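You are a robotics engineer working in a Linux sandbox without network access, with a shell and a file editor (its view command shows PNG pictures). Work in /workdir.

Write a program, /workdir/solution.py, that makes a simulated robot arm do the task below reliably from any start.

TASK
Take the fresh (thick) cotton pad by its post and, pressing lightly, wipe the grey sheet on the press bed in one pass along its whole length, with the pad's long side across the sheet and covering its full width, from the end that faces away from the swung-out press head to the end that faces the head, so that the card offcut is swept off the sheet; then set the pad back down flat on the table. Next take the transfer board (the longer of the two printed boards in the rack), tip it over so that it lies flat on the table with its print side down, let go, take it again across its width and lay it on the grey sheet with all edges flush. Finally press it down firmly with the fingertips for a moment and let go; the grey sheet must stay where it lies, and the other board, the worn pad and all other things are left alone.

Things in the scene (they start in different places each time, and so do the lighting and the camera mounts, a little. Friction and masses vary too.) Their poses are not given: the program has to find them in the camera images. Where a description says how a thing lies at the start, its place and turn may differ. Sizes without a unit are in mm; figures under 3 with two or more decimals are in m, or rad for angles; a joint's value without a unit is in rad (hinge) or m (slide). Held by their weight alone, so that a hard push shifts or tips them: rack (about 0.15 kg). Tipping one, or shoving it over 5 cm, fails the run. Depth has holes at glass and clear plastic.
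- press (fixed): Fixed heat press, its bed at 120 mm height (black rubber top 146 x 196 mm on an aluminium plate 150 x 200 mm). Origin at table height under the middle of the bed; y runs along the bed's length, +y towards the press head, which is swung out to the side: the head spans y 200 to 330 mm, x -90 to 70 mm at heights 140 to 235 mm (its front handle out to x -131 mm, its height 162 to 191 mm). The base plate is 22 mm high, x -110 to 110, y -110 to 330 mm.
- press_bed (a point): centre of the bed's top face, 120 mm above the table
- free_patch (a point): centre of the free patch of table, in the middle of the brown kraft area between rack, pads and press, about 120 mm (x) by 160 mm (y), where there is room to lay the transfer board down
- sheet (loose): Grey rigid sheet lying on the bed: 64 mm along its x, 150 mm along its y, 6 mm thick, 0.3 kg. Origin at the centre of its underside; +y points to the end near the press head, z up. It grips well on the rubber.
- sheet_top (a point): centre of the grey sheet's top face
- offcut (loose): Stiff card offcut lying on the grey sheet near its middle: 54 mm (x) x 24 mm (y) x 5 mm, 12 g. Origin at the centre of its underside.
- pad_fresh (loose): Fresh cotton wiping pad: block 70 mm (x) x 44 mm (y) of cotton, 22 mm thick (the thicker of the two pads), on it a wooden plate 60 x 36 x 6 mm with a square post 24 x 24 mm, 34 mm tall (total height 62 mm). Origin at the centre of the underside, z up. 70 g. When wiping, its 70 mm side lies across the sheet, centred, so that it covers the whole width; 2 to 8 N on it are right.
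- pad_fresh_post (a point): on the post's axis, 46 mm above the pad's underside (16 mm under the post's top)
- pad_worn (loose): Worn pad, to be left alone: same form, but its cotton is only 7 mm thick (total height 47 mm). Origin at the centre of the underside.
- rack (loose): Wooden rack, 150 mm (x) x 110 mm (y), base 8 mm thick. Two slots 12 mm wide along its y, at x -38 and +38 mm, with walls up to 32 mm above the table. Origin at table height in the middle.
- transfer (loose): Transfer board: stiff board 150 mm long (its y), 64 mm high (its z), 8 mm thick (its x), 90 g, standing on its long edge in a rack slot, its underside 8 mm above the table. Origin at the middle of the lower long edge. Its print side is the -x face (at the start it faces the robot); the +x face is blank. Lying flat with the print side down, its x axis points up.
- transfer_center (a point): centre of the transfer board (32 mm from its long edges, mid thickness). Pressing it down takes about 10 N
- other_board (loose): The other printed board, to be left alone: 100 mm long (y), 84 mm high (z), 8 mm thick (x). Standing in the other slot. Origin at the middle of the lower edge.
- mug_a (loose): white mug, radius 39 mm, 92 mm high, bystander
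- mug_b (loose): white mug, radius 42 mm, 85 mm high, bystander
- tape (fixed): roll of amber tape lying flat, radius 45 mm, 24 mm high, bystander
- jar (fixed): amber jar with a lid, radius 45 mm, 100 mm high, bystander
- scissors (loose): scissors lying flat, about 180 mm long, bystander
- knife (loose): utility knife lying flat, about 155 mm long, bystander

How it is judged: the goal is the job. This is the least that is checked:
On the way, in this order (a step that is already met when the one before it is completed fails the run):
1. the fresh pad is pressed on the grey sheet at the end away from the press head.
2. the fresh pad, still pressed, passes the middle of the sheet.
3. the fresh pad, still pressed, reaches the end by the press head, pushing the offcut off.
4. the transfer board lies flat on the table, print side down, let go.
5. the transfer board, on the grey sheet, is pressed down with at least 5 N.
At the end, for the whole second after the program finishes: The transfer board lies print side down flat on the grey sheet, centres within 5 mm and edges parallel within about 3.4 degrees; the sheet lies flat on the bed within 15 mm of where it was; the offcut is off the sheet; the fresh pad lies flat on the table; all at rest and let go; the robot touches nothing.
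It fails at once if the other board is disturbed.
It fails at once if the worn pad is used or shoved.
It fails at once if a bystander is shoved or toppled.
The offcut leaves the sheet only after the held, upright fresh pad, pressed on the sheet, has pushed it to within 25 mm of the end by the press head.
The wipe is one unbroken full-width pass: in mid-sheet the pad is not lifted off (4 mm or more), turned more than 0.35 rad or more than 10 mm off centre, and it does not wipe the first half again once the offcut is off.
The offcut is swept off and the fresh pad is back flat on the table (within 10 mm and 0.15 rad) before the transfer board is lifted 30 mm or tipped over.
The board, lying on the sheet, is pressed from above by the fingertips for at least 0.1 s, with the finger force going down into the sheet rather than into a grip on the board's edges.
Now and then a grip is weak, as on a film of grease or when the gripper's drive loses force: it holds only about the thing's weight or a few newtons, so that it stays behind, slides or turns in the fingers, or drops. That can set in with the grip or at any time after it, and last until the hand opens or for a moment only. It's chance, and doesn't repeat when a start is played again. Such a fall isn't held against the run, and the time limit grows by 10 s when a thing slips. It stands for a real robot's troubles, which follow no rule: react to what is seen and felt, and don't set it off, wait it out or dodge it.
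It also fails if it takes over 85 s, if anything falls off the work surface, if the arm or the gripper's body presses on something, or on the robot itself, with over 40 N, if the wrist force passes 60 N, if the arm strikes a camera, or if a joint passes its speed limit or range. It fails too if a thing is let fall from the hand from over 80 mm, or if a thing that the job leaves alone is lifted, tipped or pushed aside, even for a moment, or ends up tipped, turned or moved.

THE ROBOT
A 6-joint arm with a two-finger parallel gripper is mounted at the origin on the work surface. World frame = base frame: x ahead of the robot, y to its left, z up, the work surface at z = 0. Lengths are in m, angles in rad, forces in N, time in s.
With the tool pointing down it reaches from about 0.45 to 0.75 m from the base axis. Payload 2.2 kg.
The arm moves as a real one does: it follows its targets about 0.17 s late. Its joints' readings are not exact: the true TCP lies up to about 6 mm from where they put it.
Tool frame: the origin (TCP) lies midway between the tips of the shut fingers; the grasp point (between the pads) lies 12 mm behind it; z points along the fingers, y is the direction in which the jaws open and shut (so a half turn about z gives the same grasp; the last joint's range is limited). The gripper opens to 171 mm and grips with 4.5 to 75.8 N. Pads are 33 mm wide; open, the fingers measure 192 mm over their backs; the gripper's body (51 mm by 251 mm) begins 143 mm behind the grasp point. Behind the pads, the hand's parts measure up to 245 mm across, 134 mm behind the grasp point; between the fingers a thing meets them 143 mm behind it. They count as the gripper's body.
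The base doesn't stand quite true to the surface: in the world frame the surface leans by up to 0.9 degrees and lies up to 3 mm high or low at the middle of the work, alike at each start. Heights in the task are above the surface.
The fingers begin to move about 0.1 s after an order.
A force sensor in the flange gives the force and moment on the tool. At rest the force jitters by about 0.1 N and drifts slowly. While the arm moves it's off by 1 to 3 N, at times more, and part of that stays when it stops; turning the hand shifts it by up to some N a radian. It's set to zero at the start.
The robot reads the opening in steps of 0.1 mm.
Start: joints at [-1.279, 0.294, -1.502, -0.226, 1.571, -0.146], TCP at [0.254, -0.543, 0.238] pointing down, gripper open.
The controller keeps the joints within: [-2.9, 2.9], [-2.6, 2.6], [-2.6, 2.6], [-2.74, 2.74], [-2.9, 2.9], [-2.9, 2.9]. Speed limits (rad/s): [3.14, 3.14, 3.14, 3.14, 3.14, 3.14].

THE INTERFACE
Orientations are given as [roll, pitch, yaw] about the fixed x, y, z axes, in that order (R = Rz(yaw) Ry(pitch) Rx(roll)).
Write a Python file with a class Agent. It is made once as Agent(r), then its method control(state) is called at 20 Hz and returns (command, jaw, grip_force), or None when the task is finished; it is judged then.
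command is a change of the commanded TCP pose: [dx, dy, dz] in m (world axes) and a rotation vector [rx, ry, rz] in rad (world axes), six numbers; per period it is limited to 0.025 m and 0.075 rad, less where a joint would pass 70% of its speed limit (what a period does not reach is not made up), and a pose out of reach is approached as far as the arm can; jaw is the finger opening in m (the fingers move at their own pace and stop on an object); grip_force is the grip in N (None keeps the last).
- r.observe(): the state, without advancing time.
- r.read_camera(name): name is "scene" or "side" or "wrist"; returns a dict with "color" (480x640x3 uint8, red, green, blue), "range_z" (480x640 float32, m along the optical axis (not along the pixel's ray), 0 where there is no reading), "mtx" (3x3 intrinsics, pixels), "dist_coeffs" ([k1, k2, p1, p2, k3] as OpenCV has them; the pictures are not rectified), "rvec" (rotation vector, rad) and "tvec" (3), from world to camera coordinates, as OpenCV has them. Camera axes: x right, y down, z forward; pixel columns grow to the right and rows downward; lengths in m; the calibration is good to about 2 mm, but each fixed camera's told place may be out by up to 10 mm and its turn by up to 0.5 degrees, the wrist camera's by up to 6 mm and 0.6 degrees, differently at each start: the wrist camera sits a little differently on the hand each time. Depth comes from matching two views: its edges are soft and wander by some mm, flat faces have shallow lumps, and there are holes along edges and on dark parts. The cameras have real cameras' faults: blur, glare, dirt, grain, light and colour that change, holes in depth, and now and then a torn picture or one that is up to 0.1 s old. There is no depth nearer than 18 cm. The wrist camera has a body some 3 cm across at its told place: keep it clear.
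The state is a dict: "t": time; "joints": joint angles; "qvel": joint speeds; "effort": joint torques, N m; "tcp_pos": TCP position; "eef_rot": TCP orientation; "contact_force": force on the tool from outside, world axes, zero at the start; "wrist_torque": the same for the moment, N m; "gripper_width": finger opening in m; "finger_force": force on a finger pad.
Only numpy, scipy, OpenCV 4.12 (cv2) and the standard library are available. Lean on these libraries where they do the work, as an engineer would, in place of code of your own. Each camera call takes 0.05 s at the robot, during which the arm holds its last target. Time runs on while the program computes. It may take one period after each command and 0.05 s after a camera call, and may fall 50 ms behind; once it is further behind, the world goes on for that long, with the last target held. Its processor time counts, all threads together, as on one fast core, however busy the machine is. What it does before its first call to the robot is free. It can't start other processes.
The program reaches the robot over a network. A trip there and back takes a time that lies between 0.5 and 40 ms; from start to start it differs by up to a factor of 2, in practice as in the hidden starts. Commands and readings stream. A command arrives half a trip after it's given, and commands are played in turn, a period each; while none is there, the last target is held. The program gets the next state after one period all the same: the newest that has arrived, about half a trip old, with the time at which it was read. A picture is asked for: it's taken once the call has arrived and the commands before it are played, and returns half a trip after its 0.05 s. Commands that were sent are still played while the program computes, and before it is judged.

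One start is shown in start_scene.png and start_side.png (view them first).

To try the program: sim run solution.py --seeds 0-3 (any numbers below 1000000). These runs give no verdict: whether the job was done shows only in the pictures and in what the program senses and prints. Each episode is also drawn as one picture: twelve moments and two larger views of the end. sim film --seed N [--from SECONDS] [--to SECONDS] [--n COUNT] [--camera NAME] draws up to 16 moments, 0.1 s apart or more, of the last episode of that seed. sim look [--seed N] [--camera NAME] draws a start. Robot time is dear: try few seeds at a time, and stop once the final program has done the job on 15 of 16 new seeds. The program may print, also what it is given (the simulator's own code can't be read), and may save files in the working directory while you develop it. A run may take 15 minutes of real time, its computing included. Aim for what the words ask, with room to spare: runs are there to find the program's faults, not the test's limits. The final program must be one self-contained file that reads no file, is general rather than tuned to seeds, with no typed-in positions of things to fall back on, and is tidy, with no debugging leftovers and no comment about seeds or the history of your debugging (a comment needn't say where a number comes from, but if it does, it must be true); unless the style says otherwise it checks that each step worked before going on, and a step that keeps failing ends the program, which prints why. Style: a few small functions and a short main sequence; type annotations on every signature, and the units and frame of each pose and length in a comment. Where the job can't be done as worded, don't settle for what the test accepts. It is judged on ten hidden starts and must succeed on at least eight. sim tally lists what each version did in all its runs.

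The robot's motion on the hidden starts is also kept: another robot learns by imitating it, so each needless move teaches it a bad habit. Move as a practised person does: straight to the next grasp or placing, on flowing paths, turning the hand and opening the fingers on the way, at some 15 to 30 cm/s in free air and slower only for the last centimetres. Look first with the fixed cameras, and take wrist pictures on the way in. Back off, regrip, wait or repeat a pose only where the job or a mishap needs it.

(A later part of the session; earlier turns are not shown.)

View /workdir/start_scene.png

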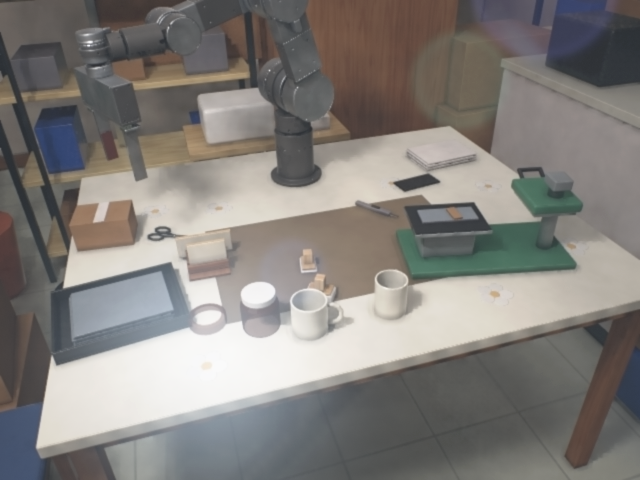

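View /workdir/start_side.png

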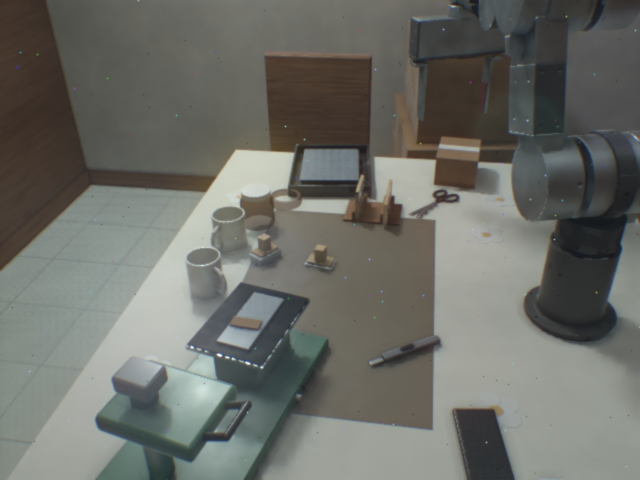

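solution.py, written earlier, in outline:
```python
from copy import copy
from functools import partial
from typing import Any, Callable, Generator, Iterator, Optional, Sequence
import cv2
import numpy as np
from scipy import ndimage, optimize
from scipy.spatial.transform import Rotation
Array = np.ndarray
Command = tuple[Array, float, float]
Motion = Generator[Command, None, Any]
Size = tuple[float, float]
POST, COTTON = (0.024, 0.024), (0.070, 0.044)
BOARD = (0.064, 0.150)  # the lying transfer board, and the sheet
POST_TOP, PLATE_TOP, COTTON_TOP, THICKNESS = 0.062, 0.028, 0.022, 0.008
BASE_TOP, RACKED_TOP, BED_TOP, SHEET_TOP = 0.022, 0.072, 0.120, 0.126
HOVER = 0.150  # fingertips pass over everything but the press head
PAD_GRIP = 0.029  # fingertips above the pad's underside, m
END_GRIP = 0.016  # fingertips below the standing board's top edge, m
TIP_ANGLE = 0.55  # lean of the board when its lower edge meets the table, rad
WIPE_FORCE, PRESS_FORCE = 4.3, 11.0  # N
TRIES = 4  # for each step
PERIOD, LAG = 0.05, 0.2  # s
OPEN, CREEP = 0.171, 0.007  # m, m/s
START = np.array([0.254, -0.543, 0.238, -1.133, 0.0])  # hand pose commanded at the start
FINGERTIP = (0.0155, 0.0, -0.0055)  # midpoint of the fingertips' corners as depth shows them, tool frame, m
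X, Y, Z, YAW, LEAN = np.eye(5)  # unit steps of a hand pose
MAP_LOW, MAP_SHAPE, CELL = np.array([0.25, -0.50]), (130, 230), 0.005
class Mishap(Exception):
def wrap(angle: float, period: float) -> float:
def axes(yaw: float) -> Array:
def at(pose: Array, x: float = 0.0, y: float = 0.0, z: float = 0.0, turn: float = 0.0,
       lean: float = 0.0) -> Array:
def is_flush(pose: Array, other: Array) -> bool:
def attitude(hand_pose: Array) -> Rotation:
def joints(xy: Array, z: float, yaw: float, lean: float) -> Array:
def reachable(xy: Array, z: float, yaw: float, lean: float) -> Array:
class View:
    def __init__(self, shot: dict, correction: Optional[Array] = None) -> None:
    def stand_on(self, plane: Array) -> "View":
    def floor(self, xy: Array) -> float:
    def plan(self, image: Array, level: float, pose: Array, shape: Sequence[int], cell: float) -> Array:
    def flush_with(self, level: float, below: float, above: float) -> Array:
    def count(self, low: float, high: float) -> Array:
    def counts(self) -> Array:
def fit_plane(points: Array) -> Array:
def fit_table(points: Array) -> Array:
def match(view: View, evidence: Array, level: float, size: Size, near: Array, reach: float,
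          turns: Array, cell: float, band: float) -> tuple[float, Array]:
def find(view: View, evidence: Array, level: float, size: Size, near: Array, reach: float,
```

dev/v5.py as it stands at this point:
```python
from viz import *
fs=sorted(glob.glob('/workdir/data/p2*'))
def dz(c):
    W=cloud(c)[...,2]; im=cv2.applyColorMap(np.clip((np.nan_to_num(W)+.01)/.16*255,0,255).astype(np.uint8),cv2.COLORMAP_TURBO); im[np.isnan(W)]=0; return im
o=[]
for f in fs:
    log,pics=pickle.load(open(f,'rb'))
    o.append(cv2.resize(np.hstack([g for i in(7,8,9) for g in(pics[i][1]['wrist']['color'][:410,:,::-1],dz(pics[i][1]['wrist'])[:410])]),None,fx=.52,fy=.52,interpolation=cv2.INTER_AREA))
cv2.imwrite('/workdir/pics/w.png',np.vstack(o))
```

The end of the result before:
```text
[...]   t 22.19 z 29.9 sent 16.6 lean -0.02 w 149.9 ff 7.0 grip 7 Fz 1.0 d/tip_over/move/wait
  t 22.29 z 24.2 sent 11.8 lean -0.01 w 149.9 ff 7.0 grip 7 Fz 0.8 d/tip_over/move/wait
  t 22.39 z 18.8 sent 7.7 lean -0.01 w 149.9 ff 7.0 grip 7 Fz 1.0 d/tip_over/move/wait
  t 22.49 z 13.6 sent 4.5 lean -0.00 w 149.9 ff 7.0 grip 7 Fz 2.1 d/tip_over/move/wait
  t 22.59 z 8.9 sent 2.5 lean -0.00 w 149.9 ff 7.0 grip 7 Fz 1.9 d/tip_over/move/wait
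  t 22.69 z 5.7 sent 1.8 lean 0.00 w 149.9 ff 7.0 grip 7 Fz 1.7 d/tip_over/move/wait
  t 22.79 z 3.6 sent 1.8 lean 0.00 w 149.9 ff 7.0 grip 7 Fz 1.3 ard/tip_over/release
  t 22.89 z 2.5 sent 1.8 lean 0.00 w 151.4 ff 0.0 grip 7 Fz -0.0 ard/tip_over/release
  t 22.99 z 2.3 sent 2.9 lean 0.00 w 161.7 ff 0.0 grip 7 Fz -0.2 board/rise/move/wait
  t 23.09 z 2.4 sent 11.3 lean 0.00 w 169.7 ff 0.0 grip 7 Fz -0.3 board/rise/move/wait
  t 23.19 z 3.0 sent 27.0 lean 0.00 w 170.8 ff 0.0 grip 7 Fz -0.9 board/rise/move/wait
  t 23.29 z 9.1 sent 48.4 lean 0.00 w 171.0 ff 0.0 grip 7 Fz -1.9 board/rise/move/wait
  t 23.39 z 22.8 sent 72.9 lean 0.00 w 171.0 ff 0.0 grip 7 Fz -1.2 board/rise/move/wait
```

```bash
cd /workdir && ls -la --time-style=full-iso dev/v*.py dev/namesA; ls -la --time-style=full-iso data/r_* | awk '{print $7,$9}' | head -24; grep -n "\.grip\b" dev/v1.py dev/v2.py; ls pics | head -80
```

```text
-rw-r--r-- 1 agent agent    48 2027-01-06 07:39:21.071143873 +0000 dev/namesA
-rw-r--r-- 1 agent agent   805 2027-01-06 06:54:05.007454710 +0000 dev/v1.py
-rw-r--r-- 1 agent agent   793 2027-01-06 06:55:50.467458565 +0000 dev/v2.py
-rw-r--r-- 1 agent agent 41675 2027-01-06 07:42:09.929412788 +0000 dev/v3.py
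-rw-r--r-- 1 agent agent   944 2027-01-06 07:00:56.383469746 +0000 dev/v4.py
-rw-r--r-- 1 agent agent   520 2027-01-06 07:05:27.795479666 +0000 dev/v5.py
-rw-r--r-- 1 agent agent 44847 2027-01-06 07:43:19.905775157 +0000 dev/v6.py
-rw-r--r-- 1 agent agent  1070 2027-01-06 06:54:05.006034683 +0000 dev/viz.py
07:11:28.335492843 data/r_1799219488303.pkl
07:13:15.631496765 data/r_1799219595573.pkl
07:13:16.403496793 data/r_1799219596377.pkl
07:16:53.215504717 data/r_1799219813143.pkl
07:16:54.207504754 data/r_1799219814167.pkl
07:16:55.707504808 data/r_1799219815667.pkl
07:16:57.731504882 data/r_1799219817634.pkl
07:17:26.175505922 data/r_1799219846105.pkl
07:17:27.519505971 data/r_1799219847487.pkl
07:17:30.863506093 data/r_1799219850836.pkl
07:17:32.127506139 data/r_1799219852092.pkl
07:20:13.167512025 data/r_1799220013124.pkl
07:20:15.315512104 data/r_1799220015237.pkl
07:20:16.503512147 data/r_1799220016461.pkl
07:20:20.779512304 data/r_1799220020694.pkl
07:20:45.495513207 data/r_1799220045413.pkl
07:20:46.723513252 data/r_1799220046686.pkl
07:20:53.027513482 data/r_1799220052985.pkl
07:20:57.635513651 data/r_1799220057592.pkl
07:27:26.479527863 data/r_1799220446409.pkl
07:27:27.379527895 data/r_1799220447339.pkl
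07:27:28.879527950 data/r_1799220448843.pkl
07:27:29.499527973 data/r_1799220449438.pkl
07:27:59.239529060 data/r_1799220479146.pkl
all_scene.png
all_side.png
film_10_0.png
film_10_1.png
film_18_0.png
film_18_1.png
film_18_2.png
film_18_3.png
film_18_4.png
film_18_5.png
film_18_6.png
film_18_7.png
film_19_0.png
film_21_0.png
film_21_1.png
film_29_0.png
film_29_1.png
film_29_2.png
film_29_3.png
film_29_4.png
film_29_5.png
film_29_6.png
film_29_7.png
film_37_10.png
film_37_11.png
film_37_12.png
film_37_13.png
film_37_6.png
film_37_7.png
film_37_8.png
film_37_9.png
film_45_14.png
film_45_15.png
film_45_16.png
film_45_17.png
film_45_18.png
film_45_19.png
film_45_20.png
film_45_21.png
film_49_30.png
film_49_31.png
film_49_32.png
film_49_33.png
film_52_34.png
film_52_35.png
film_52_36.png
film_55_37.png
film_55_38.png
film_55_39.png
film_59_40.png
film_59_41.png
film_59_42.png
film_59_43.png
part_0_7.png
part_1_32.png
top.png
w.png
```

```bash
cd /workdir && cat > dev/t13.py <<'E'
import sys,pickle,numpy as np,glob
for f in sorted(glob.glob('/workdir/data/r_*.pkl'))[:12]:
    L=pickle.load(open(f,'rb'))['log']
    print(f[-18:],[(round(l[0]['t'],1),l[3],round(l[0]['tcp_pos'][2]*1e3),round(l[2]*1e3)) for l,p in zip(L[1:],L) if l[3]!=p[3] or (l[2]>0 and p[2]==0)])
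E
python3 dev/t13.py
```

```text
_1799219488303.pkl [(4.7, 25.0, 36, 0), (14.6, 25.0, 29, 60), (17.9, 20.0, 68, 0), (19.1, 7.0, 152, 0), (21.1, 7.0, 6, 171), (25.0, 30.0, 7, 0), (26.5, 30.0, 143, 90)]
_1799219595573.pkl [(4.8, 25.0, 36, 0), (14.4, 25.0, 29, 60), (17.7, 20.0, 62, 0), (19.7, 7.0, 156, 0), (21.7, 7.0, 5, 171), (26.4, 30.0, -4, 0), (30.4, 30.0, 121, 80)]
_1799219596377.pkl [(5.3, 25.0, 34, 0), (14.9, 25.0, 28, 60), (18.3, 20.0, 67, 0), (20.0, 7.0, 157, 0), (22.0, 7.0, 5, 171), (26.7, 30.0, -3, 0), (31.3, 30.0, 120, 80)]
_1799219813143.pkl [(4.5, 15.0, 36, 0), (14.7, 15.0, 30, 60), (18.1, 20.0, 69, 0), (20.3, 7.0, 158, 0), (22.3, 7.0, 4, 171), (26.0, 25.0, 10, 0), (29.8, 25.0, 122, 80)]
_1799219814167.pkl [(5.2, 15.0, 34, 0), (14.7, 15.0, 28, 60), (18.0, 20.0, 67, 0), (19.8, 7.0, 157, 0), (21.8, 7.0, 5, 171), (25.5, 25.0, 5, 0), (29.7, 25.0, 121, 80)]
_1799219815667.pkl [(5.5, 15.0, 35, 0), (14.8, 15.0, 32, 60), (18.0, 20.0, 68, 0), (19.8, 7.0, 158, 0), (21.8, 7.0, 5, 171), (25.5, 25.0, 5, 0), (29.4, 25.0, 122, 80)]
_1799219817634.pkl [(4.7, 15.0, 36, 0), (13.9, 15.0, 32, 60), (17.1, 20.0, 62, 0), (19.1, 7.0, 156, 0), (21.1, 7.0, 5, 171), (24.8, 25.0, 4, 0), (28.4, 25.0, 122, 80)]
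_1799219846105.pkl [(5.5, 15.0, 34, 0), (14.6, 15.0, 30, 60), (18.1, 20.0, 68, 0), (19.9, 7.0, 158, 0), (21.9, 7.0, 4, 171), (25.6, 25.0, 5, 0), (29.4, 25.0, 120, 80)]
_1799219847487.pkl [(6.5, 15.0, 35, 0), (14.9, 15.0, 31, 60), (18.1, 20.0, 68, 0), (19.8, 7.0, 158, 0), (21.8, 7.0, 4, 171), (25.6, 25.0, 5, 0), (29.3, 25.0, 121, 80)]
_1799219850836.pkl [(5.2, 15.0, 36, 0), (14.2, 15.0, 34, 60), (18.5, 20.0, 68, 0), (20.1, 7.0, 158, 0), (22.1, 7.0, 5, 171), (25.9, 25.0, 6, 0), (29.4, 25.0, 123, 80)]
_1799219852092.pkl [(5.0, 15.0, 34, 0), (14.3, 15.0, 32, 60), (20.3, 20.0, 63, 0), (22.2, 7.0, 153, 0), (24.2, 7.0, 2, 171), (28.0, 25.0, 5, 0), (31.9, 25.0, 123, 80)]
_1799220013124.pkl [(5.2, 15.0, 34, 0), (14.9, 15.0, 28, 60), (18.3, 20.0, 62, 0), (20.1, 7.0, 153, 0), (22.2, 7.0, 2, 171), (25.9, 25.0, 5, 0), (30.1, 25.0, 122, 80)]
```

```bash
cd /workdir && python3 - <<'E'
import cv2,numpy as np
n=['10_0','10_1','59_40','59_41','59_42','59_43','18_0','18_1']
ims=[cv2.resize(cv2.imread(f'pics/film_{k}.png')[675:,:600],(400,300)) for k in n]
for i,k in zip(ims,n): cv2.putText(i,k,(300,20),0,.6,(0,0,255),2)
cv2.imwrite('pics/w.png',np.vstack([np.hstack(ims[:4]),np.hstack(ims[4:])]))
E
```

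View /workdir/pics/w.png

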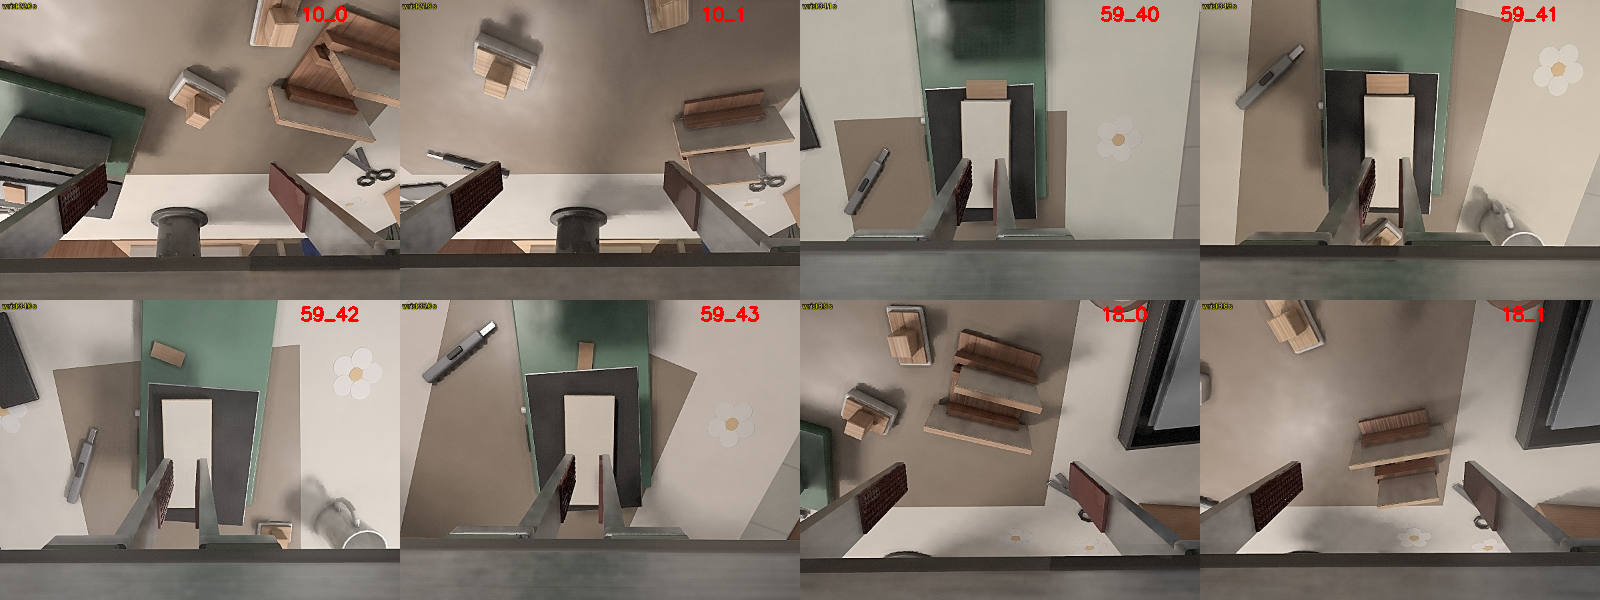

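```bash
cd /workdir && cp solution.py dev/a.py && echo "# a" >> dev/a.py && cp solution.py dev/b.py && echo "# b" >> dev/b.py && sim run dev/a.py --seeds 41 && sim run dev/b.py --seeds 42; sim tally | tail -4
python3 - <<'E'
import cv2,numpy as np,glob,os
f=['pics/film_21_0.png','pics/film_21_1.png']+sorted(glob.glob('pics/film_*'),key=os.path.getmtime)[-2:]
ims=[cv2.resize(cv2.imread(k)[675:,:600],(400,300)) for k in f]
for i,k in zip(ims,f): cv2.putText(i,k[10:],(250,20),0,.6,(0,0,255),2)
cv2.imwrite('pics/w.png',np.hstack(ims))
E
```

View /workdir/pics/w.png

```text
seed 41: ran (34.21 s)
  peaks (forces smoothed over 0.04 s; joint_speed as a share of its limit): {'wrist_N': 10.86, 'joint_speed': 0.55}
seed 41 drawn, picture: /workdir/pics/film_60_41.png
1 run
seed 42: ran (33.96 s)
  peaks (forces smoothed over 0.04 s; joint_speed as a share of its limit): {'wrist_N': 10.61, 'joint_speed': 0.55}
seed 42 drawn, picture: /workdir/pics/film_61_42.png
1 run
version 12, dev/recorded.py: 4 runs, on seeds 40-43; peak wrist force 12 N, highest fall 60 mm, largest shift of a thing to be left alone 3 mm
version 13, dev/a.py: 1 runs, on seeds 41; peak wrist force 11 N, highest fall 0 mm, largest shift of a thing to be left alone 2 mm
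version 14, dev/b.py: 1 runs, on seeds 42; peak wrist force 11 N, highest fall 42 mm, largest shift of a thing to be left alone 2 mm
The program as it stands hasn't run.
```

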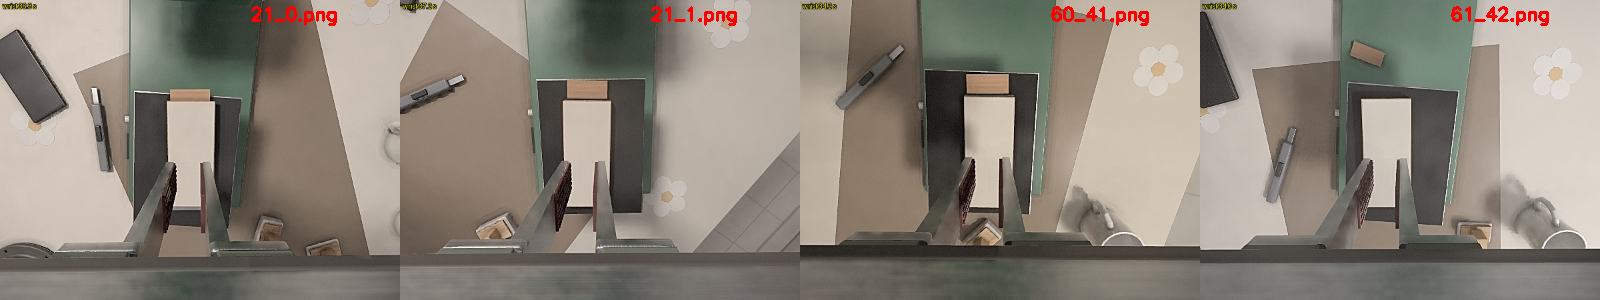

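```bash
cd /workdir && cat > dev/t14.py <<'E'
import sys,pickle,numpy as np,cv2
out=[]
for n in sys.argv[1:]:
    d=pickle.load(open('/workdir/data/%s.pkl'%n,'rb'))
    S=[s for s in d['shots'] if s[1]=='side']
    print([(round(s[0],1)) for s in S])
    a,b=S[0][2],S[-1][2]
    N=lambda k:[x[2] for x in d['notes'] if x[1]==k and x[2] is not None]
    p=N('measure_standing')[-1][:3]+[0.03,0.03,-0.04]
    uv=cv2.projectPoints(p[None],a['rvec'],a['tvec'],a['mtx'],a['dist_coeffs'])[0].ravel().astype(int)
    c=lambda s:cv2.resize(s['color'][uv[1]-45:uv[1]+55,uv[0]-70:uv[0]+60],None,fx=4,fy=4,interpolation=cv2.INTER_CUBIC)
    A,B=c(a),c(b)
    g=lambda i:np.float32(cv2.cvtColor(i,cv2.COLOR_RGB2GRAY))
    ga,gb=g(A),g(B);gb*=np.median(ga)/np.median(gb)
    D=np.clip(np.dstack([ga,gb,gb]),0,255).astype(np.uint8)
    out.append(np.hstack([A,B,D]))
cv2.imwrite('/workdir/pics/w.png',np.vstack(out)[...,::-1])
E
python3 dev/t14.py $(cat dev/names | cut -d' ' -f1-3)
```

View /workdir/pics/w.png

```text
[0.0, 15.6, 32.6]
[0.0, 14.7, 32.9]
[0.1, 15.0, 32.6]
```

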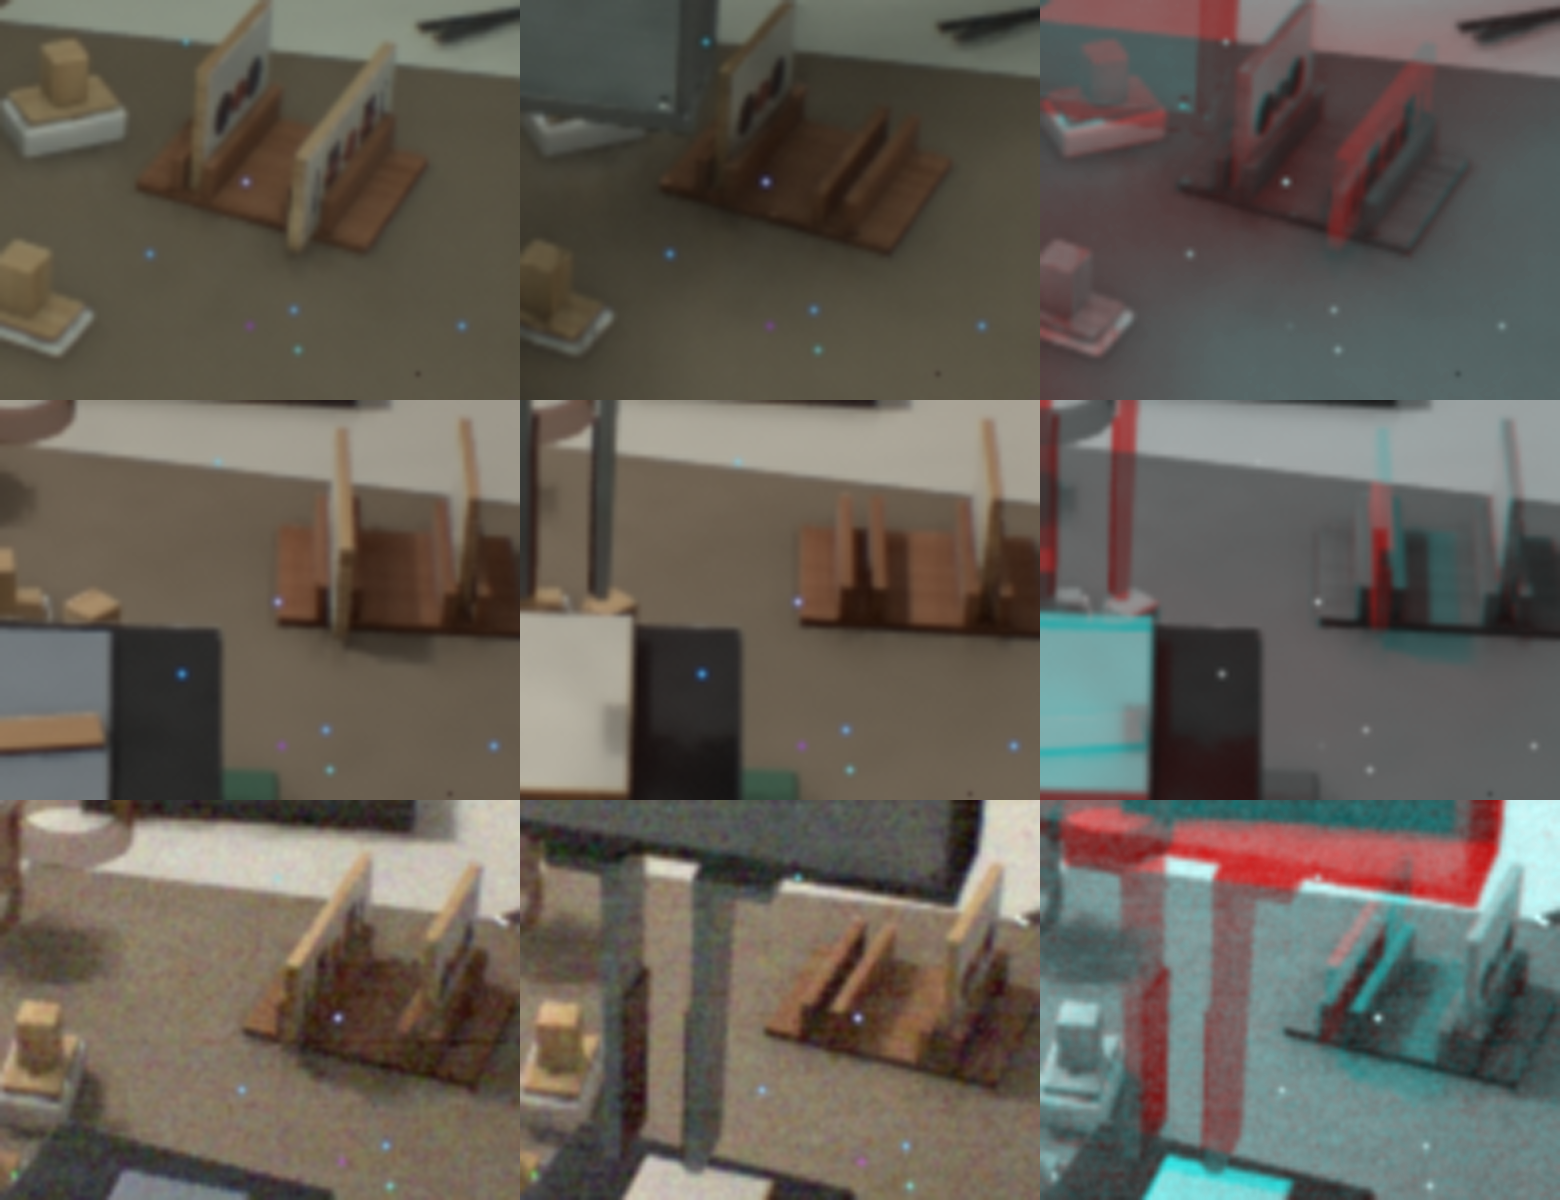

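```bash
cd /workdir && cat > dev/t15.py <<'E'
import sys;sys.path.insert(0,'/workdir')
from solution import *
import pickle
for n in sys.argv[1:]:
    d=pickle.load(open('/workdir/data/%s.pkl'%n,'rb'));L=d['log']
    b=[x[2] for x in d['notes'] if x[1]=='measure_standing' and x[2] is not None][-1]
    I=[i for i,l in enumerate(L) if 'take_standing/pick_up' in l[4]]
    print(n,b.round(3))
    for l in L[I[0]-3:I[-1]+6]:
        s=l[0];p=axes(b[3])@(s['tcp_pos'][:2]-b[:2])*1e3;f=axes(b[3])@s['contact_force'][:2]
        R=Rotation.from_euler('xyz',s['eef_rot']);e=(R*attitude(l[1]).inv()).as_rotvec()
        low=s['tcp_pos']+ (R*attitude(l[1]).inv()).apply([0,0,-.048]); lp=axes(b[3])@(low[:2]-b[:2])*1e3
        print('  t %.2f x %5.1f y %5.1f z %5.1f sent %5.1f  lowx %5.1f w %.1f ff %4.1f Fx %5.1f Fy %5.1f Fz %5.1f'%(s['t'],*p,s['tcp_pos'][2]*1e3,l[1][2]*1e3,lp[0],s['gripper_width']*1e3,s['finger_force'],*f,s['contact_force'][2]),(e*1e3).round(),l[4][-20:])
E
python3 dev/t15.py $(cat dev/names)
```

```text
r_1799221436333 [ 0.408 -0.187  0.069 -0.266]
  t 18.42 x   0.5 y   0.0 z  84.5 sent  56.4  lowx   0.5 w 171.0 ff  0.0 Fx  -0.0 Fy   0.2 Fz  -0.6 [1. 0. 1.] ng/descend/move/wait
  t 18.47 x   0.2 y   0.4 z  77.0 sent  54.0  lowx   0.1 w 171.0 ff  0.0 Fx   0.8 Fy  -0.2 Fz   0.1 [1. 1. 1.] ng/descend/move/wait
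  t 18.52 x  -0.2 y   0.6 z  70.3 sent  53.2  lowx  -0.3 w 171.0 ff  0.0 Fx   1.5 Fy  -0.3 Fz  -0.7 [2. 2. 1.] ng/descend/move/wait
  t 18.57 x  -0.5 y   0.7 z  64.5 sent  53.2  lowx  -0.6 w 171.0 ff  0.0 Fx   1.1 Fy  -0.6 Fz  -1.1 [2. 2. 1.] anding/pick_up/grasp
  t 18.62 x  -0.8 y   0.8 z  60.0 sent  53.2  lowx  -0.9 w 171.0 ff  0.0 Fx   1.1 Fy  -0.5 Fz  -1.1 [2. 3. 1.] anding/pick_up/grasp
  t 18.67 x  -0.8 y   0.8 z  57.0 sent  53.2  lowx  -1.0 w 171.0 ff  0.0 Fx   0.3 Fy  -0.2 Fz  -1.0 [2. 3. 1.] anding/pick_up/grasp
  t 18.72 x  -0.5 y   0.7 z  55.4 sent  53.2  lowx  -0.6 w 169.6 ff  0.0 Fx   0.6 Fy  -0.3 Fz  -1.3 [2. 2. 1.] anding/pick_up/grasp
  t 18.77 x   0.3 y   0.5 z  54.9 sent  53.2  lowx   0.2 w 165.0 ff  0.0 Fx   1.0 Fy  -0.1 Fz  -0.6 [1. 1. 1.] anding/pick_up/grasp
  t 18.82 x   1.0 y   0.3 z  54.8 sent  53.2  lowx   1.0 w 159.3 ff  0.0 Fx   1.0 Fy  -0.1 Fz   0.1 [-0. -1.  1.] anding/pick_up/grasp
  t 18.87 x   1.3 y   0.1 z  54.8 sent  53.2  lowx   1.4 w 153.1 ff  0.0 Fx   0.6 Fy  -1.0 Fz   0.4 [-1. -2.  1.] anding/pick_up/grasp
  t 18.92 x   1.4 y   0.1 z  54.8 sent  54.4  lowx   1.5 w 149.7 ff 20.0 Fx   0.3 Fy   0.2 Fz   1.6 [-1. -2.  1.] ake_standing/pick_up
  t 18.97 x   1.4 y   0.1 z  54.8 sent  58.1  lowx   1.6 w 149.7 ff 20.0 Fx   0.4 Fy   0.5 Fz   3.8 [-1. -2.  1.] ake_standing/pick_up
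  t 19.02 x   1.5 y   0.0 z  54.8 sent  63.9  lowx   1.6 w 149.7 ff 20.0 Fx   0.4 Fy   0.8 Fz   4.3 [-1. -2.  0.] ake_standing/pick_up
  t 19.07 x   1.4 y  -0.0 z  54.8 sent  71.7  lowx   1.5 w 149.7 ff 20.0 Fx   1.3 Fy   0.6 Fz   3.6 [-1. -2.  0.] ake_standing/pick_up
  t 19.12 x  -0.1 y   0.1 z  55.0 sent  81.1  lowx  -0.1 w 149.7 ff 20.0 Fx   1.2 Fy  -0.5 Fz  -1.8 [1. 1. 0.] ake_standing/pick_up
  t 19.17 x  -2.3 y   0.6 z  56.6 sent  91.6  lowx  -2.6 w 149.7 ff 20.0 Fx   1.0 Fy  -0.6 Fz  -4.2 [ 4.  6. -0.] ake_standing/pick_up
  t 19.22 x  -2.9 y   0.8 z  61.2 sent 102.7  lowx  -3.3 w 149.7 ff 20.0 Fx   0.7 Fy  -0.3 Fz  -3.2 [ 5.  7. -0.] tanding/pick_up/wait
  t 19.27 x  -2.1 y   0.5 z  68.4 sent 113.8  lowx  -2.4 w 149.7 ff 20.0 Fx   0.6 Fy  -0.5 Fz  -2.9 [ 4.  6. -0.] tanding/pick_up/wait
  t 19.32 x  -1.2 y   0.2 z  77.0 sent 124.5  lowx  -1.4 w 149.7 ff 20.0 Fx   0.5 Fy  -0.7 Fz  -2.0 [ 3.  4. -0.] tanding/pick_up/wait
  t 19.37 x  -0.7 y   0.1 z  86.7 sent 134.2  lowx  -0.9 w 149.7 ff 20.0 Fx   0.5 Fy   0.1 Fz  -2.5 [ 2.  3. -0.] tanding/pick_up/wait
  t 19.42 x  -0.4 y   0.0 z  97.0 sent 142.5  lowx  -0.6 w 149.7 ff 20.0 Fx   0.4 Fy   0.2 Fz  -1.1 [ 2.  4. -0.] d/tip_over/move/wait
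  t 19.47 x   0.1 y  -0.1 z 107.7 sent 148.8  lowx  -0.4 w 149.7 ff 20.0 Fx   0.7 Fy  -0.0 Fz  -1.6 [ 3.  9. -1.] d/tip_over/move/wait
  t 19.52 x   0.6 y  -0.3 z 118.3 sent 153.1  lowx  -0.2 w 149.7 ff 20.0 Fx   1.9 Fy  -0.3 Fz  -0.3 [ 5. 16. -2.] d/tip_over/move/wait
  t 19.57 x   1.0 y  -0.4 z 128.1 sent 154.9  lowx  -0.3 w 149.7 ff 20.0 Fx   1.7 Fy  -0.2 Fz  -0.2 [ 7. 27. -4.] d/tip_over/move/wait
  t 19.62 x   1.4 y  -0.2 z 136.8 sent 155.0  lowx  -0.5 w 149.7 ff 20.0 Fx   1.5 Fy  -1.1 Fz  -0.1 [ 9. 39. -6.] d/tip_over/move/wait
r_1799221435469 [ 0.444 -0.232  0.071  0.151]
  t 17.54 x   0.0 y  -0.2 z  84.4 sent  57.7  lowx  -0.0 w 171.0 ff  0.0 Fx  -0.3 Fy  -0.6 Fz   0.0 [1. 1. 1.] ng/descend/move/wait
  t 17.59 x  -0.2 y   0.1 z  77.0 sent  55.6  lowx  -0.3 w 171.0 ff  0.0 Fx  -0.3 Fy  -1.4 Fz   0.4 [1. 2. 1.] ng/descend/move/wait
  t 17.64 x  -0.5 y   0.3 z  70.4 sent  55.2  lowx  -0.6 w 171.0 ff  0.0 Fx  -0.9 Fy  -1.2 Fz  -0.4 [2. 3. 0.] ng/descend/move/wait
  t 17.69 x  -0.7 y   0.5 z  64.9 sent  55.2  lowx  -0.9 w 171.0 ff  0.0 Fx  -0.4 Fy  -0.5 Fz   0.1 [2. 4. 0.] anding/pick_up/grasp
  t 17.74 x  -0.9 y   0.7 z  60.6 sent  55.2  lowx  -1.1 w 171.0 ff  0.0 Fx   0.0 Fy  -1.2 Fz   0.2 [2. 4. 0.] anding/pick_up/grasp
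  t 17.79 x  -0.9 y   0.7 z  58.0 sent  55.2  lowx  -1.1 w 171.0 ff  0.0 Fx  -0.4 Fy  -1.3 Fz  -0.1 [2. 4. 0.] anding/pick_up/grasp
  t 17.84 x  -0.4 y   0.3 z  56.9 sent  55.2  lowx  -0.5 w 169.6 ff  0.0 Fx  -0.3 Fy  -1.3 Fz  -0.1 [1. 3. 0.] anding/pick_up/grasp
  t 17.89 x   0.2 y  -0.2 z  56.7 sent  55.2  lowx   0.2 w 165.0 ff  0.0 Fx  -0.1 Fy  -1.4 Fz   0.8 [0. 1. 0.] anding/pick_up/grasp
  t 17.94 x   0.8 y  -0.6 z  56.8 sent  55.2  lowx   0.8 w 159.3 ff  0.0 Fx  -0.1 Fy  -1.3 Fz   1.1 [-1. -1.  0.] anding/pick_up/grasp
  t 17.99 x   1.0 y  -0.8 z  56.8 sent  55.2  lowx   1.1 w 153.1 ff  0.0 Fx  -0.1 Fy  -1.3 Fz   1.1 [-1. -2.  0.] anding/pick_up/grasp
  t 18.04 x   1.0 y  -0.7 z  56.7 sent  56.4  lowx   1.1 w 149.7 ff 20.0 Fx  -0.3 Fy  -0.7 Fz   3.2 [-1. -2.  1.] ake_standing/pick_up
  t 18.09 x   1.1 y  -0.7 z  56.7 sent  60.1  lowx   1.2 w 149.7 ff 20.0 Fx  -0.4 Fy  -0.5 Fz   4.4 [-1. -2.  1.] ake_standing/pick_up
  t 18.14 x   1.1 y  -0.7 z  56.7 sent  65.9  lowx   1.2 w 149.7 ff 20.0 Fx  -0.5 Fy  -0.4 Fz   4.4 [-1. -2.  1.] ake_standing/pick_up
  t 18.19 x   1.1 y  -0.7 z  56.7 sent  73.8  lowx   1.1 w 149.7 ff 20.0 Fx  -0.1 Fy  -0.9 Fz   3.4 [-1. -2.  1.] ake_standing/pick_up
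  t 18.24 x  -0.1 y  -0.0 z  56.8 sent  83.2  lowx  -0.1 w 149.7 ff 20.0 Fx   0.5 Fy  -2.3 Fz  -0.8 [1. 1. 0.] ake_standing/pick_up
  t 18.29 x  -1.8 y   1.6 z  58.2 sent  93.6  lowx  -2.1 w 149.7 ff 20.0 Fx  -0.3 Fy  -0.1 Fz  -3.7 [ 4.  6. -0.] ake_standing/pick_up
  t 18.34 x  -2.3 y   2.2 z  62.6 sent 104.7  lowx  -2.7 w 149.7 ff 20.0 Fx  -0.2 Fy  -0.1 Fz  -4.0 [ 5.  8. -0.] tanding/pick_up/wait
  t 18.39 x  -1.7 y   1.4 z  69.9 sent 115.7  lowx  -2.0 w 149.7 ff 20.0 Fx  -0.3 Fy  -1.7 Fz  -2.1 [ 4.  7. -0.] tanding/pick_up/wait
  t 18.44 x  -1.0 y   0.7 z  78.8 sent 126.3  lowx  -1.1 w 149.7 ff 20.0 Fx  -0.3 Fy  -1.9 Fz  -1.3 [ 3.  4. -0.] tanding/pick_up/wait
  t 18.49 x  -0.4 y   0.6 z  88.5 sent 135.7  lowx  -0.6 w 149.7 ff 20.0 Fx  -0.3 Fy  -1.2 Fz  -1.8 [2. 3. 0.] tanding/pick_up/wait
  t 18.54 x  -0.1 y   0.3 z  98.9 sent 143.7  lowx  -0.4 w 149.7 ff 20.0 Fx   0.1 Fy  -0.9 Fz  -1.9 [ 1.  6. -0.] d/tip_over/move/wait
  t 18.59 x   0.1 y  -0.0 z 109.6 sent 149.7  lowx  -0.6 w 149.7 ff 20.0 Fx   0.1 Fy  -1.1 Fz  -1.8 [-1. 15. -1.] d/tip_over/move/wait
  t 18.64 x   0.6 y  -0.3 z 120.1 sent 153.6  lowx  -0.9 w 149.7 ff 20.0 Fx  -0.8 Fy  -1.0 Fz  -0.6 [-4. 31. -3.] d/tip_over/move/wait
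  t 18.69 x   1.4 y  -0.7 z 129.8 sent 155.0  lowx  -1.1 w 149.7 ff 20.0 Fx  -0.1 Fy  -1.7 Fz  -0.2 [-9. 51. -5.] d/tip_over/move/wait
  t 18.74 x   2.9 y  -1.4 z 138.3 sent 155.0  lowx  -0.7 w 149.7 ff 20.0 Fx  -0.0 Fy  -1.3 Fz  -0.3 [-13.  74.  -7.] d/tip_over/move/wait
r_1799221438520 [ 0.489 -0.232  0.071 -0.16 ]
  t 18.26 x  -0.4 y  -0.2 z  82.3 sent  57.7  lowx  -0.5 w 171.0 ff  0.0 Fx  -2.3 Fy   1.1 Fz   0.2 [ 1.  2. -1.] ng/descend/move/wait
  t 18.31 x  -0.6 y  -0.3 z  75.1 sent  55.7  lowx  -0.8 w 171.0 ff  0.0 Fx  -2.5 Fy   0.6 Fz  -0.5 [ 2.  3. -1.] ng/descend/move/wait
  t 18.36 x  -0.8 y  -0.3 z  68.8 sent  55.2  lowx  -1.0 w 171.0 ff  0.0 Fx  -2.8 Fy   1.1 Fz  -0.2 [ 2.  4. -1.] ng/descend/move/wait
  t 18.41 x  -1.1 y  -0.2 z  63.5 sent  55.2  lowx  -1.3 w 171.0 ff  0.0 Fx  -2.5 Fy   0.2 Fz  -0.4 [ 2.  4. -1.] anding/pick_up/grasp
  t 18.46 x  -1.3 y  -0.1 z  59.6 sent  55.2  lowx  -1.5 w 171.0 ff  0.0 Fx  -2.1 Fy   0.6 Fz  -0.9 [ 3.  5. -1.] anding/pick_up/grasp
  t 18.51 x  -1.2 y  -0.2 z  57.3 sent  55.2  lowx  -1.4 w 171.0 ff  0.0 Fx  -2.2 Fy   0.9 Fz  -0.2 [ 2.  4. -1.] anding/pick_up/grasp
  t 18.56 x  -0.5 y  -0.4 z  56.5 sent  55.2  lowx  -0.7 w 168.9 ff  0.0 Fx  -2.5 Fy   0.7 Fz  -0.0 [ 1.  3. -1.] anding/pick_up/grasp
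  t 18.61 x   0.3 y  -0.8 z  56.6 sent  55.2  lowx   0.3 w 164.1 ff  0.0 Fx  -2.3 Fy   0.6 Fz   0.6 [ 0.  0. -1.] anding/pick_up/grasp
  t 18.66 x   0.9 y  -1.0 z  56.8 sent  55.2  lowx   1.0 w 158.3 ff  0.0 Fx  -2.2 Fy   0.4 Fz   1.2 [-1. -1. -1.] anding/pick_up/grasp
  t 18.71 x   1.0 y  -1.0 z  56.7 sent  55.2  lowx   1.1 w 152.1 ff  0.0 Fx  -1.9 Fy   0.4 Fz   1.0 [-1. -2. -1.] anding/pick_up/grasp
  t 18.76 x   0.9 y  -0.9 z  56.6 sent  56.4  lowx   1.0 w 149.6 ff 20.0 Fx  -2.4 Fy   0.7 Fz   1.3 [-1. -1. -1.] ake_standing/pick_up
  t 18.81 x   1.0 y  -0.9 z  56.5 sent  60.1  lowx   1.1 w 149.6 ff 20.0 Fx  -2.6 Fy   0.7 Fz   2.6 [-1. -2. -0.] ake_standing/pick_up
  t 18.86 x   1.0 y  -0.9 z  56.5 sent  66.0  lowx   1.1 w 149.6 ff 20.0 Fx  -2.5 Fy   0.7 Fz   2.9 [-1. -2. -0.] ake_standing/pick_up
  t 18.91 x   0.9 y  -0.9 z  56.6 sent  73.8  lowx   0.9 w 149.6 ff 20.0 Fx  -1.6 Fy   0.2 Fz   1.8 [-1. -1. -0.] ake_standing/pick_up
  t 18.96 x  -0.7 y  -0.2 z  56.8 sent  83.2  lowx  -0.8 w 149.6 ff 20.0 Fx  -2.1 Fy   0.6 Fz  -1.5 [ 2.  3. -0.] ake_standing/pick_up
  t 19.01 x  -2.4 y   0.6 z  58.7 sent  93.7  lowx  -2.8 w 149.6 ff 20.0 Fx  -2.2 Fy   1.1 Fz  -4.1 [ 4.  7. -1.] ake_standing/pick_up
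  t 19.06 x  -2.7 y   0.7 z  63.8 sent 104.7  lowx  -3.1 w 149.6 ff 20.0 Fx  -2.7 Fy   0.7 Fz  -3.4 [ 5.  8. -0.] tanding/pick_up/wait
  t 19.11 x  -1.8 y   0.3 z  71.5 sent 115.8  lowx  -2.1 w 149.6 ff 20.0 Fx  -2.9 Fy   0.9 Fz  -2.8 [ 3.  6. -0.] tanding/pick_up/wait
  t 19.16 x  -0.8 y  -0.1 z  80.7 sent 126.3  lowx  -1.0 w 149.6 ff 20.0 Fx  -1.9 Fy   1.0 Fz  -1.0 [ 2.  4. -0.] tanding/pick_up/wait
  t 19.21 x  -0.3 y  -0.2 z  90.7 sent 135.8  lowx  -0.4 w 149.6 ff 20.0 Fx  -2.4 Fy   0.3 Fz  -1.1 [ 1.  2. -0.] tanding/pick_up/wait
  t 19.26 x   0.1 y  -0.3 z 101.1 sent 143.7  lowx  -0.2 w 149.6 ff 20.0 Fx  -3.2 Fy   0.1 Fz  -1.3 [1. 5. 3.] d/tip_over/move/wait
  t 19.31 x   0.4 y  -0.4 z 111.8 sent 149.8  lowx  -0.2 w 149.6 ff 20.0 Fx  -1.7 Fy   0.1 Fz  -0.3 [ 2. 12. 12.] d/tip_over/move/wait
  t 19.36 x   0.9 y  -0.6 z 122.1 sent 153.6  lowx  -0.3 w 149.6 ff 20.0 Fx  -1.7 Fy   0.4 Fz  -0.0 [ 4. 25. 26.] d/tip_over/move/wait
  t 19.41 x   1.3 y  -0.6 z 131.6 sent 155.0  lowx  -0.7 w 149.6 ff 20.0 Fx  -2.0 Fy  -0.6 Fz  -0.1 [ 6. 42. 44.] d/tip_over/move/wait
  t 19.46 x   1.6 y   0.5 z 139.5 sent 155.0  lowx  -1.4 w 149.6 ff 20.0 Fx  -1.5 Fy  -0.5 Fz  -0.3 [10. 61. 64.] d/tip_over/move/wait
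r_1799221438981 [ 0.458 -0.297  0.072  0.043]
  t 18.44 x   0.1 y   0.0 z  84.3 sent  58.4  lowx   0.0 w 171.0 ff  0.0 Fx  -2.8 Fy   0.1 Fz  -0.1 [ 1.  1. -1.] ng/descend/move/wait
  t 18.49 x  -0.2 y   0.2 z  77.0 sent  56.5  lowx  -0.2 w 171.0 ff  0.0 Fx  -2.2 Fy   0.0 Fz   0.7 [ 2.  2. -1.] ng/descend/move/wait
  t 18.54 x  -0.4 y   0.4 z  70.5 sent  56.2  lowx  -0.5 w 171.0 ff  0.0 Fx  -2.4 Fy  -0.2 Fz   0.2 [ 2.  2. -1.] ng/descend/move/wait
  t 18.59 x  -0.6 y   0.5 z  65.1 sent  56.2  lowx  -0.8 w 171.0 ff  0.0 Fx  -2.4 Fy  -0.1 Fz  -0.2 [ 3.  3. -1.] anding/pick_up/grasp
  t 18.64 x  -0.8 y   0.6 z  61.1 sent  56.2  lowx  -1.0 w 171.0 ff  0.0 Fx  -2.0 Fy   0.1 Fz  -0.5 [ 3.  3. -1.] anding/pick_up/grasp
  t 18.69 x  -0.8 y   0.5 z  58.7 sent  56.2  lowx  -0.9 w 171.0 ff  0.0 Fx  -2.8 Fy   0.1 Fz  -0.2 [ 3.  3. -1.] anding/pick_up/grasp
  t 18.74 x  -0.3 y   0.1 z  57.7 sent  56.2  lowx  -0.4 w 169.6 ff  0.0 Fx  -2.6 Fy   0.2 Fz  -0.1 [ 2.  2. -0.] anding/pick_up/grasp
  t 18.79 x   0.3 y  -0.4 z  57.7 sent  56.2  lowx   0.3 w 165.0 ff  0.0 Fx  -2.7 Fy  -0.2 Fz   0.7 [ 0.  0. -0.] anding/pick_up/grasp
  t 18.84 x   0.8 y  -0.8 z  57.9 sent  56.2  lowx   0.9 w 159.3 ff  0.0 Fx  -2.4 Fy  -0.1 Fz   0.7 [-1. -1. -0.] anding/pick_up/grasp
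  t 18.89 x   1.1 y  -0.9 z  57.9 sent  56.2  lowx   1.1 w 153.1 ff  0.0 Fx  -2.3 Fy  -0.2 Fz   0.7 [-1. -2. -0.] anding/pick_up/grasp
  t 18.94 x   1.0 y  -0.9 z  57.8 sent  57.4  lowx   1.0 w 149.6 ff 20.0 Fx  -2.8 Fy   0.0 Fz   2.1 [-1. -2.  0.] ake_standing/pick_up
  t 18.99 x   1.0 y  -0.9 z  57.8 sent  61.1  lowx   1.1 w 149.6 ff 20.0 Fx  -2.5 Fy   0.5 Fz   3.5 [-1. -2.  0.] ake_standing/pick_up
  t 19.04 x   1.0 y  -0.9 z  57.8 sent  67.0  lowx   1.1 w 149.6 ff 20.0 Fx  -2.3 Fy   0.5 Fz   3.8 [-1. -2.  0.] ake_standing/pick_up
  t 19.09 x   1.0 y  -0.9 z  57.8 sent  74.8  lowx   1.1 w 149.6 ff 20.0 Fx  -1.8 Fy  -0.0 Fz   3.0 [-1. -2.  0.] ake_standing/pick_up
  t 19.14 x  -0.1 y  -0.3 z  57.9 sent  84.2  lowx  -0.1 w 149.6 ff 20.0 Fx  -1.7 Fy  -0.6 Fz  -0.8 [0. 1. 0.] ake_standing/pick_up
  t 19.19 x  -1.7 y   1.3 z  59.1 sent  94.7  lowx  -2.0 w 149.6 ff 20.0 Fx  -1.8 Fy   0.8 Fz  -3.0 [ 4.  6. -0.] ake_standing/pick_up
  t 19.24 x  -2.4 y   1.9 z  63.4 sent 105.7  lowx  -2.8 w 149.6 ff 20.0 Fx  -2.5 Fy   0.3 Fz  -3.4 [6. 8. 0.] tanding/pick_up/wait
  t 19.29 x  -1.8 y   1.2 z  70.8 sent 116.7  lowx  -2.1 w 149.6 ff 20.0 Fx  -2.8 Fy  -0.3 Fz  -1.5 [4. 7. 0.] tanding/pick_up/wait
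  t 19.34 x  -1.0 y   0.4 z  79.9 sent 127.1  lowx  -1.1 w 149.6 ff 20.0 Fx  -2.1 Fy  -0.3 Fz  -0.4 [ 3.  4. -0.] tanding/pick_up/wait
  t 19.39 x  -0.3 y   0.1 z  89.8 sent 136.5  lowx  -0.4 w 149.6 ff 20.0 Fx  -2.4 Fy  -0.1 Fz  -0.4 [2. 3. 0.] tanding/pick_up/wait
  t 19.44 x   0.0 y  -0.0 z 100.2 sent 144.3  lowx  -0.1 w 149.6 ff 20.0 Fx  -2.0 Fy   0.3 Fz  -0.5 [ 1.  3. -0.] d/tip_over/move/wait
  t 19.49 x   0.2 y  -0.4 z 110.8 sent 150.2  lowx  -0.0 w 149.6 ff 20.0 Fx  -2.7 Fy   0.6 Fz  -1.2 [ 0.  6. -2.] d/tip_over/move/wait
  t 19.54 x   0.6 y  -0.7 z 121.3 sent 153.8  lowx   0.1 w 149.6 ff 20.0 Fx  -2.6 Fy   0.4 Fz  -0.2 [-1. 11. -5.] d/tip_over/move/wait
  t 19.59 x   1.0 y  -0.8 z 130.9 sent 155.0  lowx   0.1 w 149.6 ff 20.0 Fx  -2.3 Fy   0.8 Fz   0.7 [-2. 18. -9.] d/tip_over/move/wait
  t 19.64 x   1.2 y  -0.5 z 139.3 sent 155.0  lowx  -0.0 w 149.6 ff 20.0 Fx  -2.1 Fy  -0.3 Fz   1.1 [ -4.  27. -14.] d/tip_over/move/wait
```

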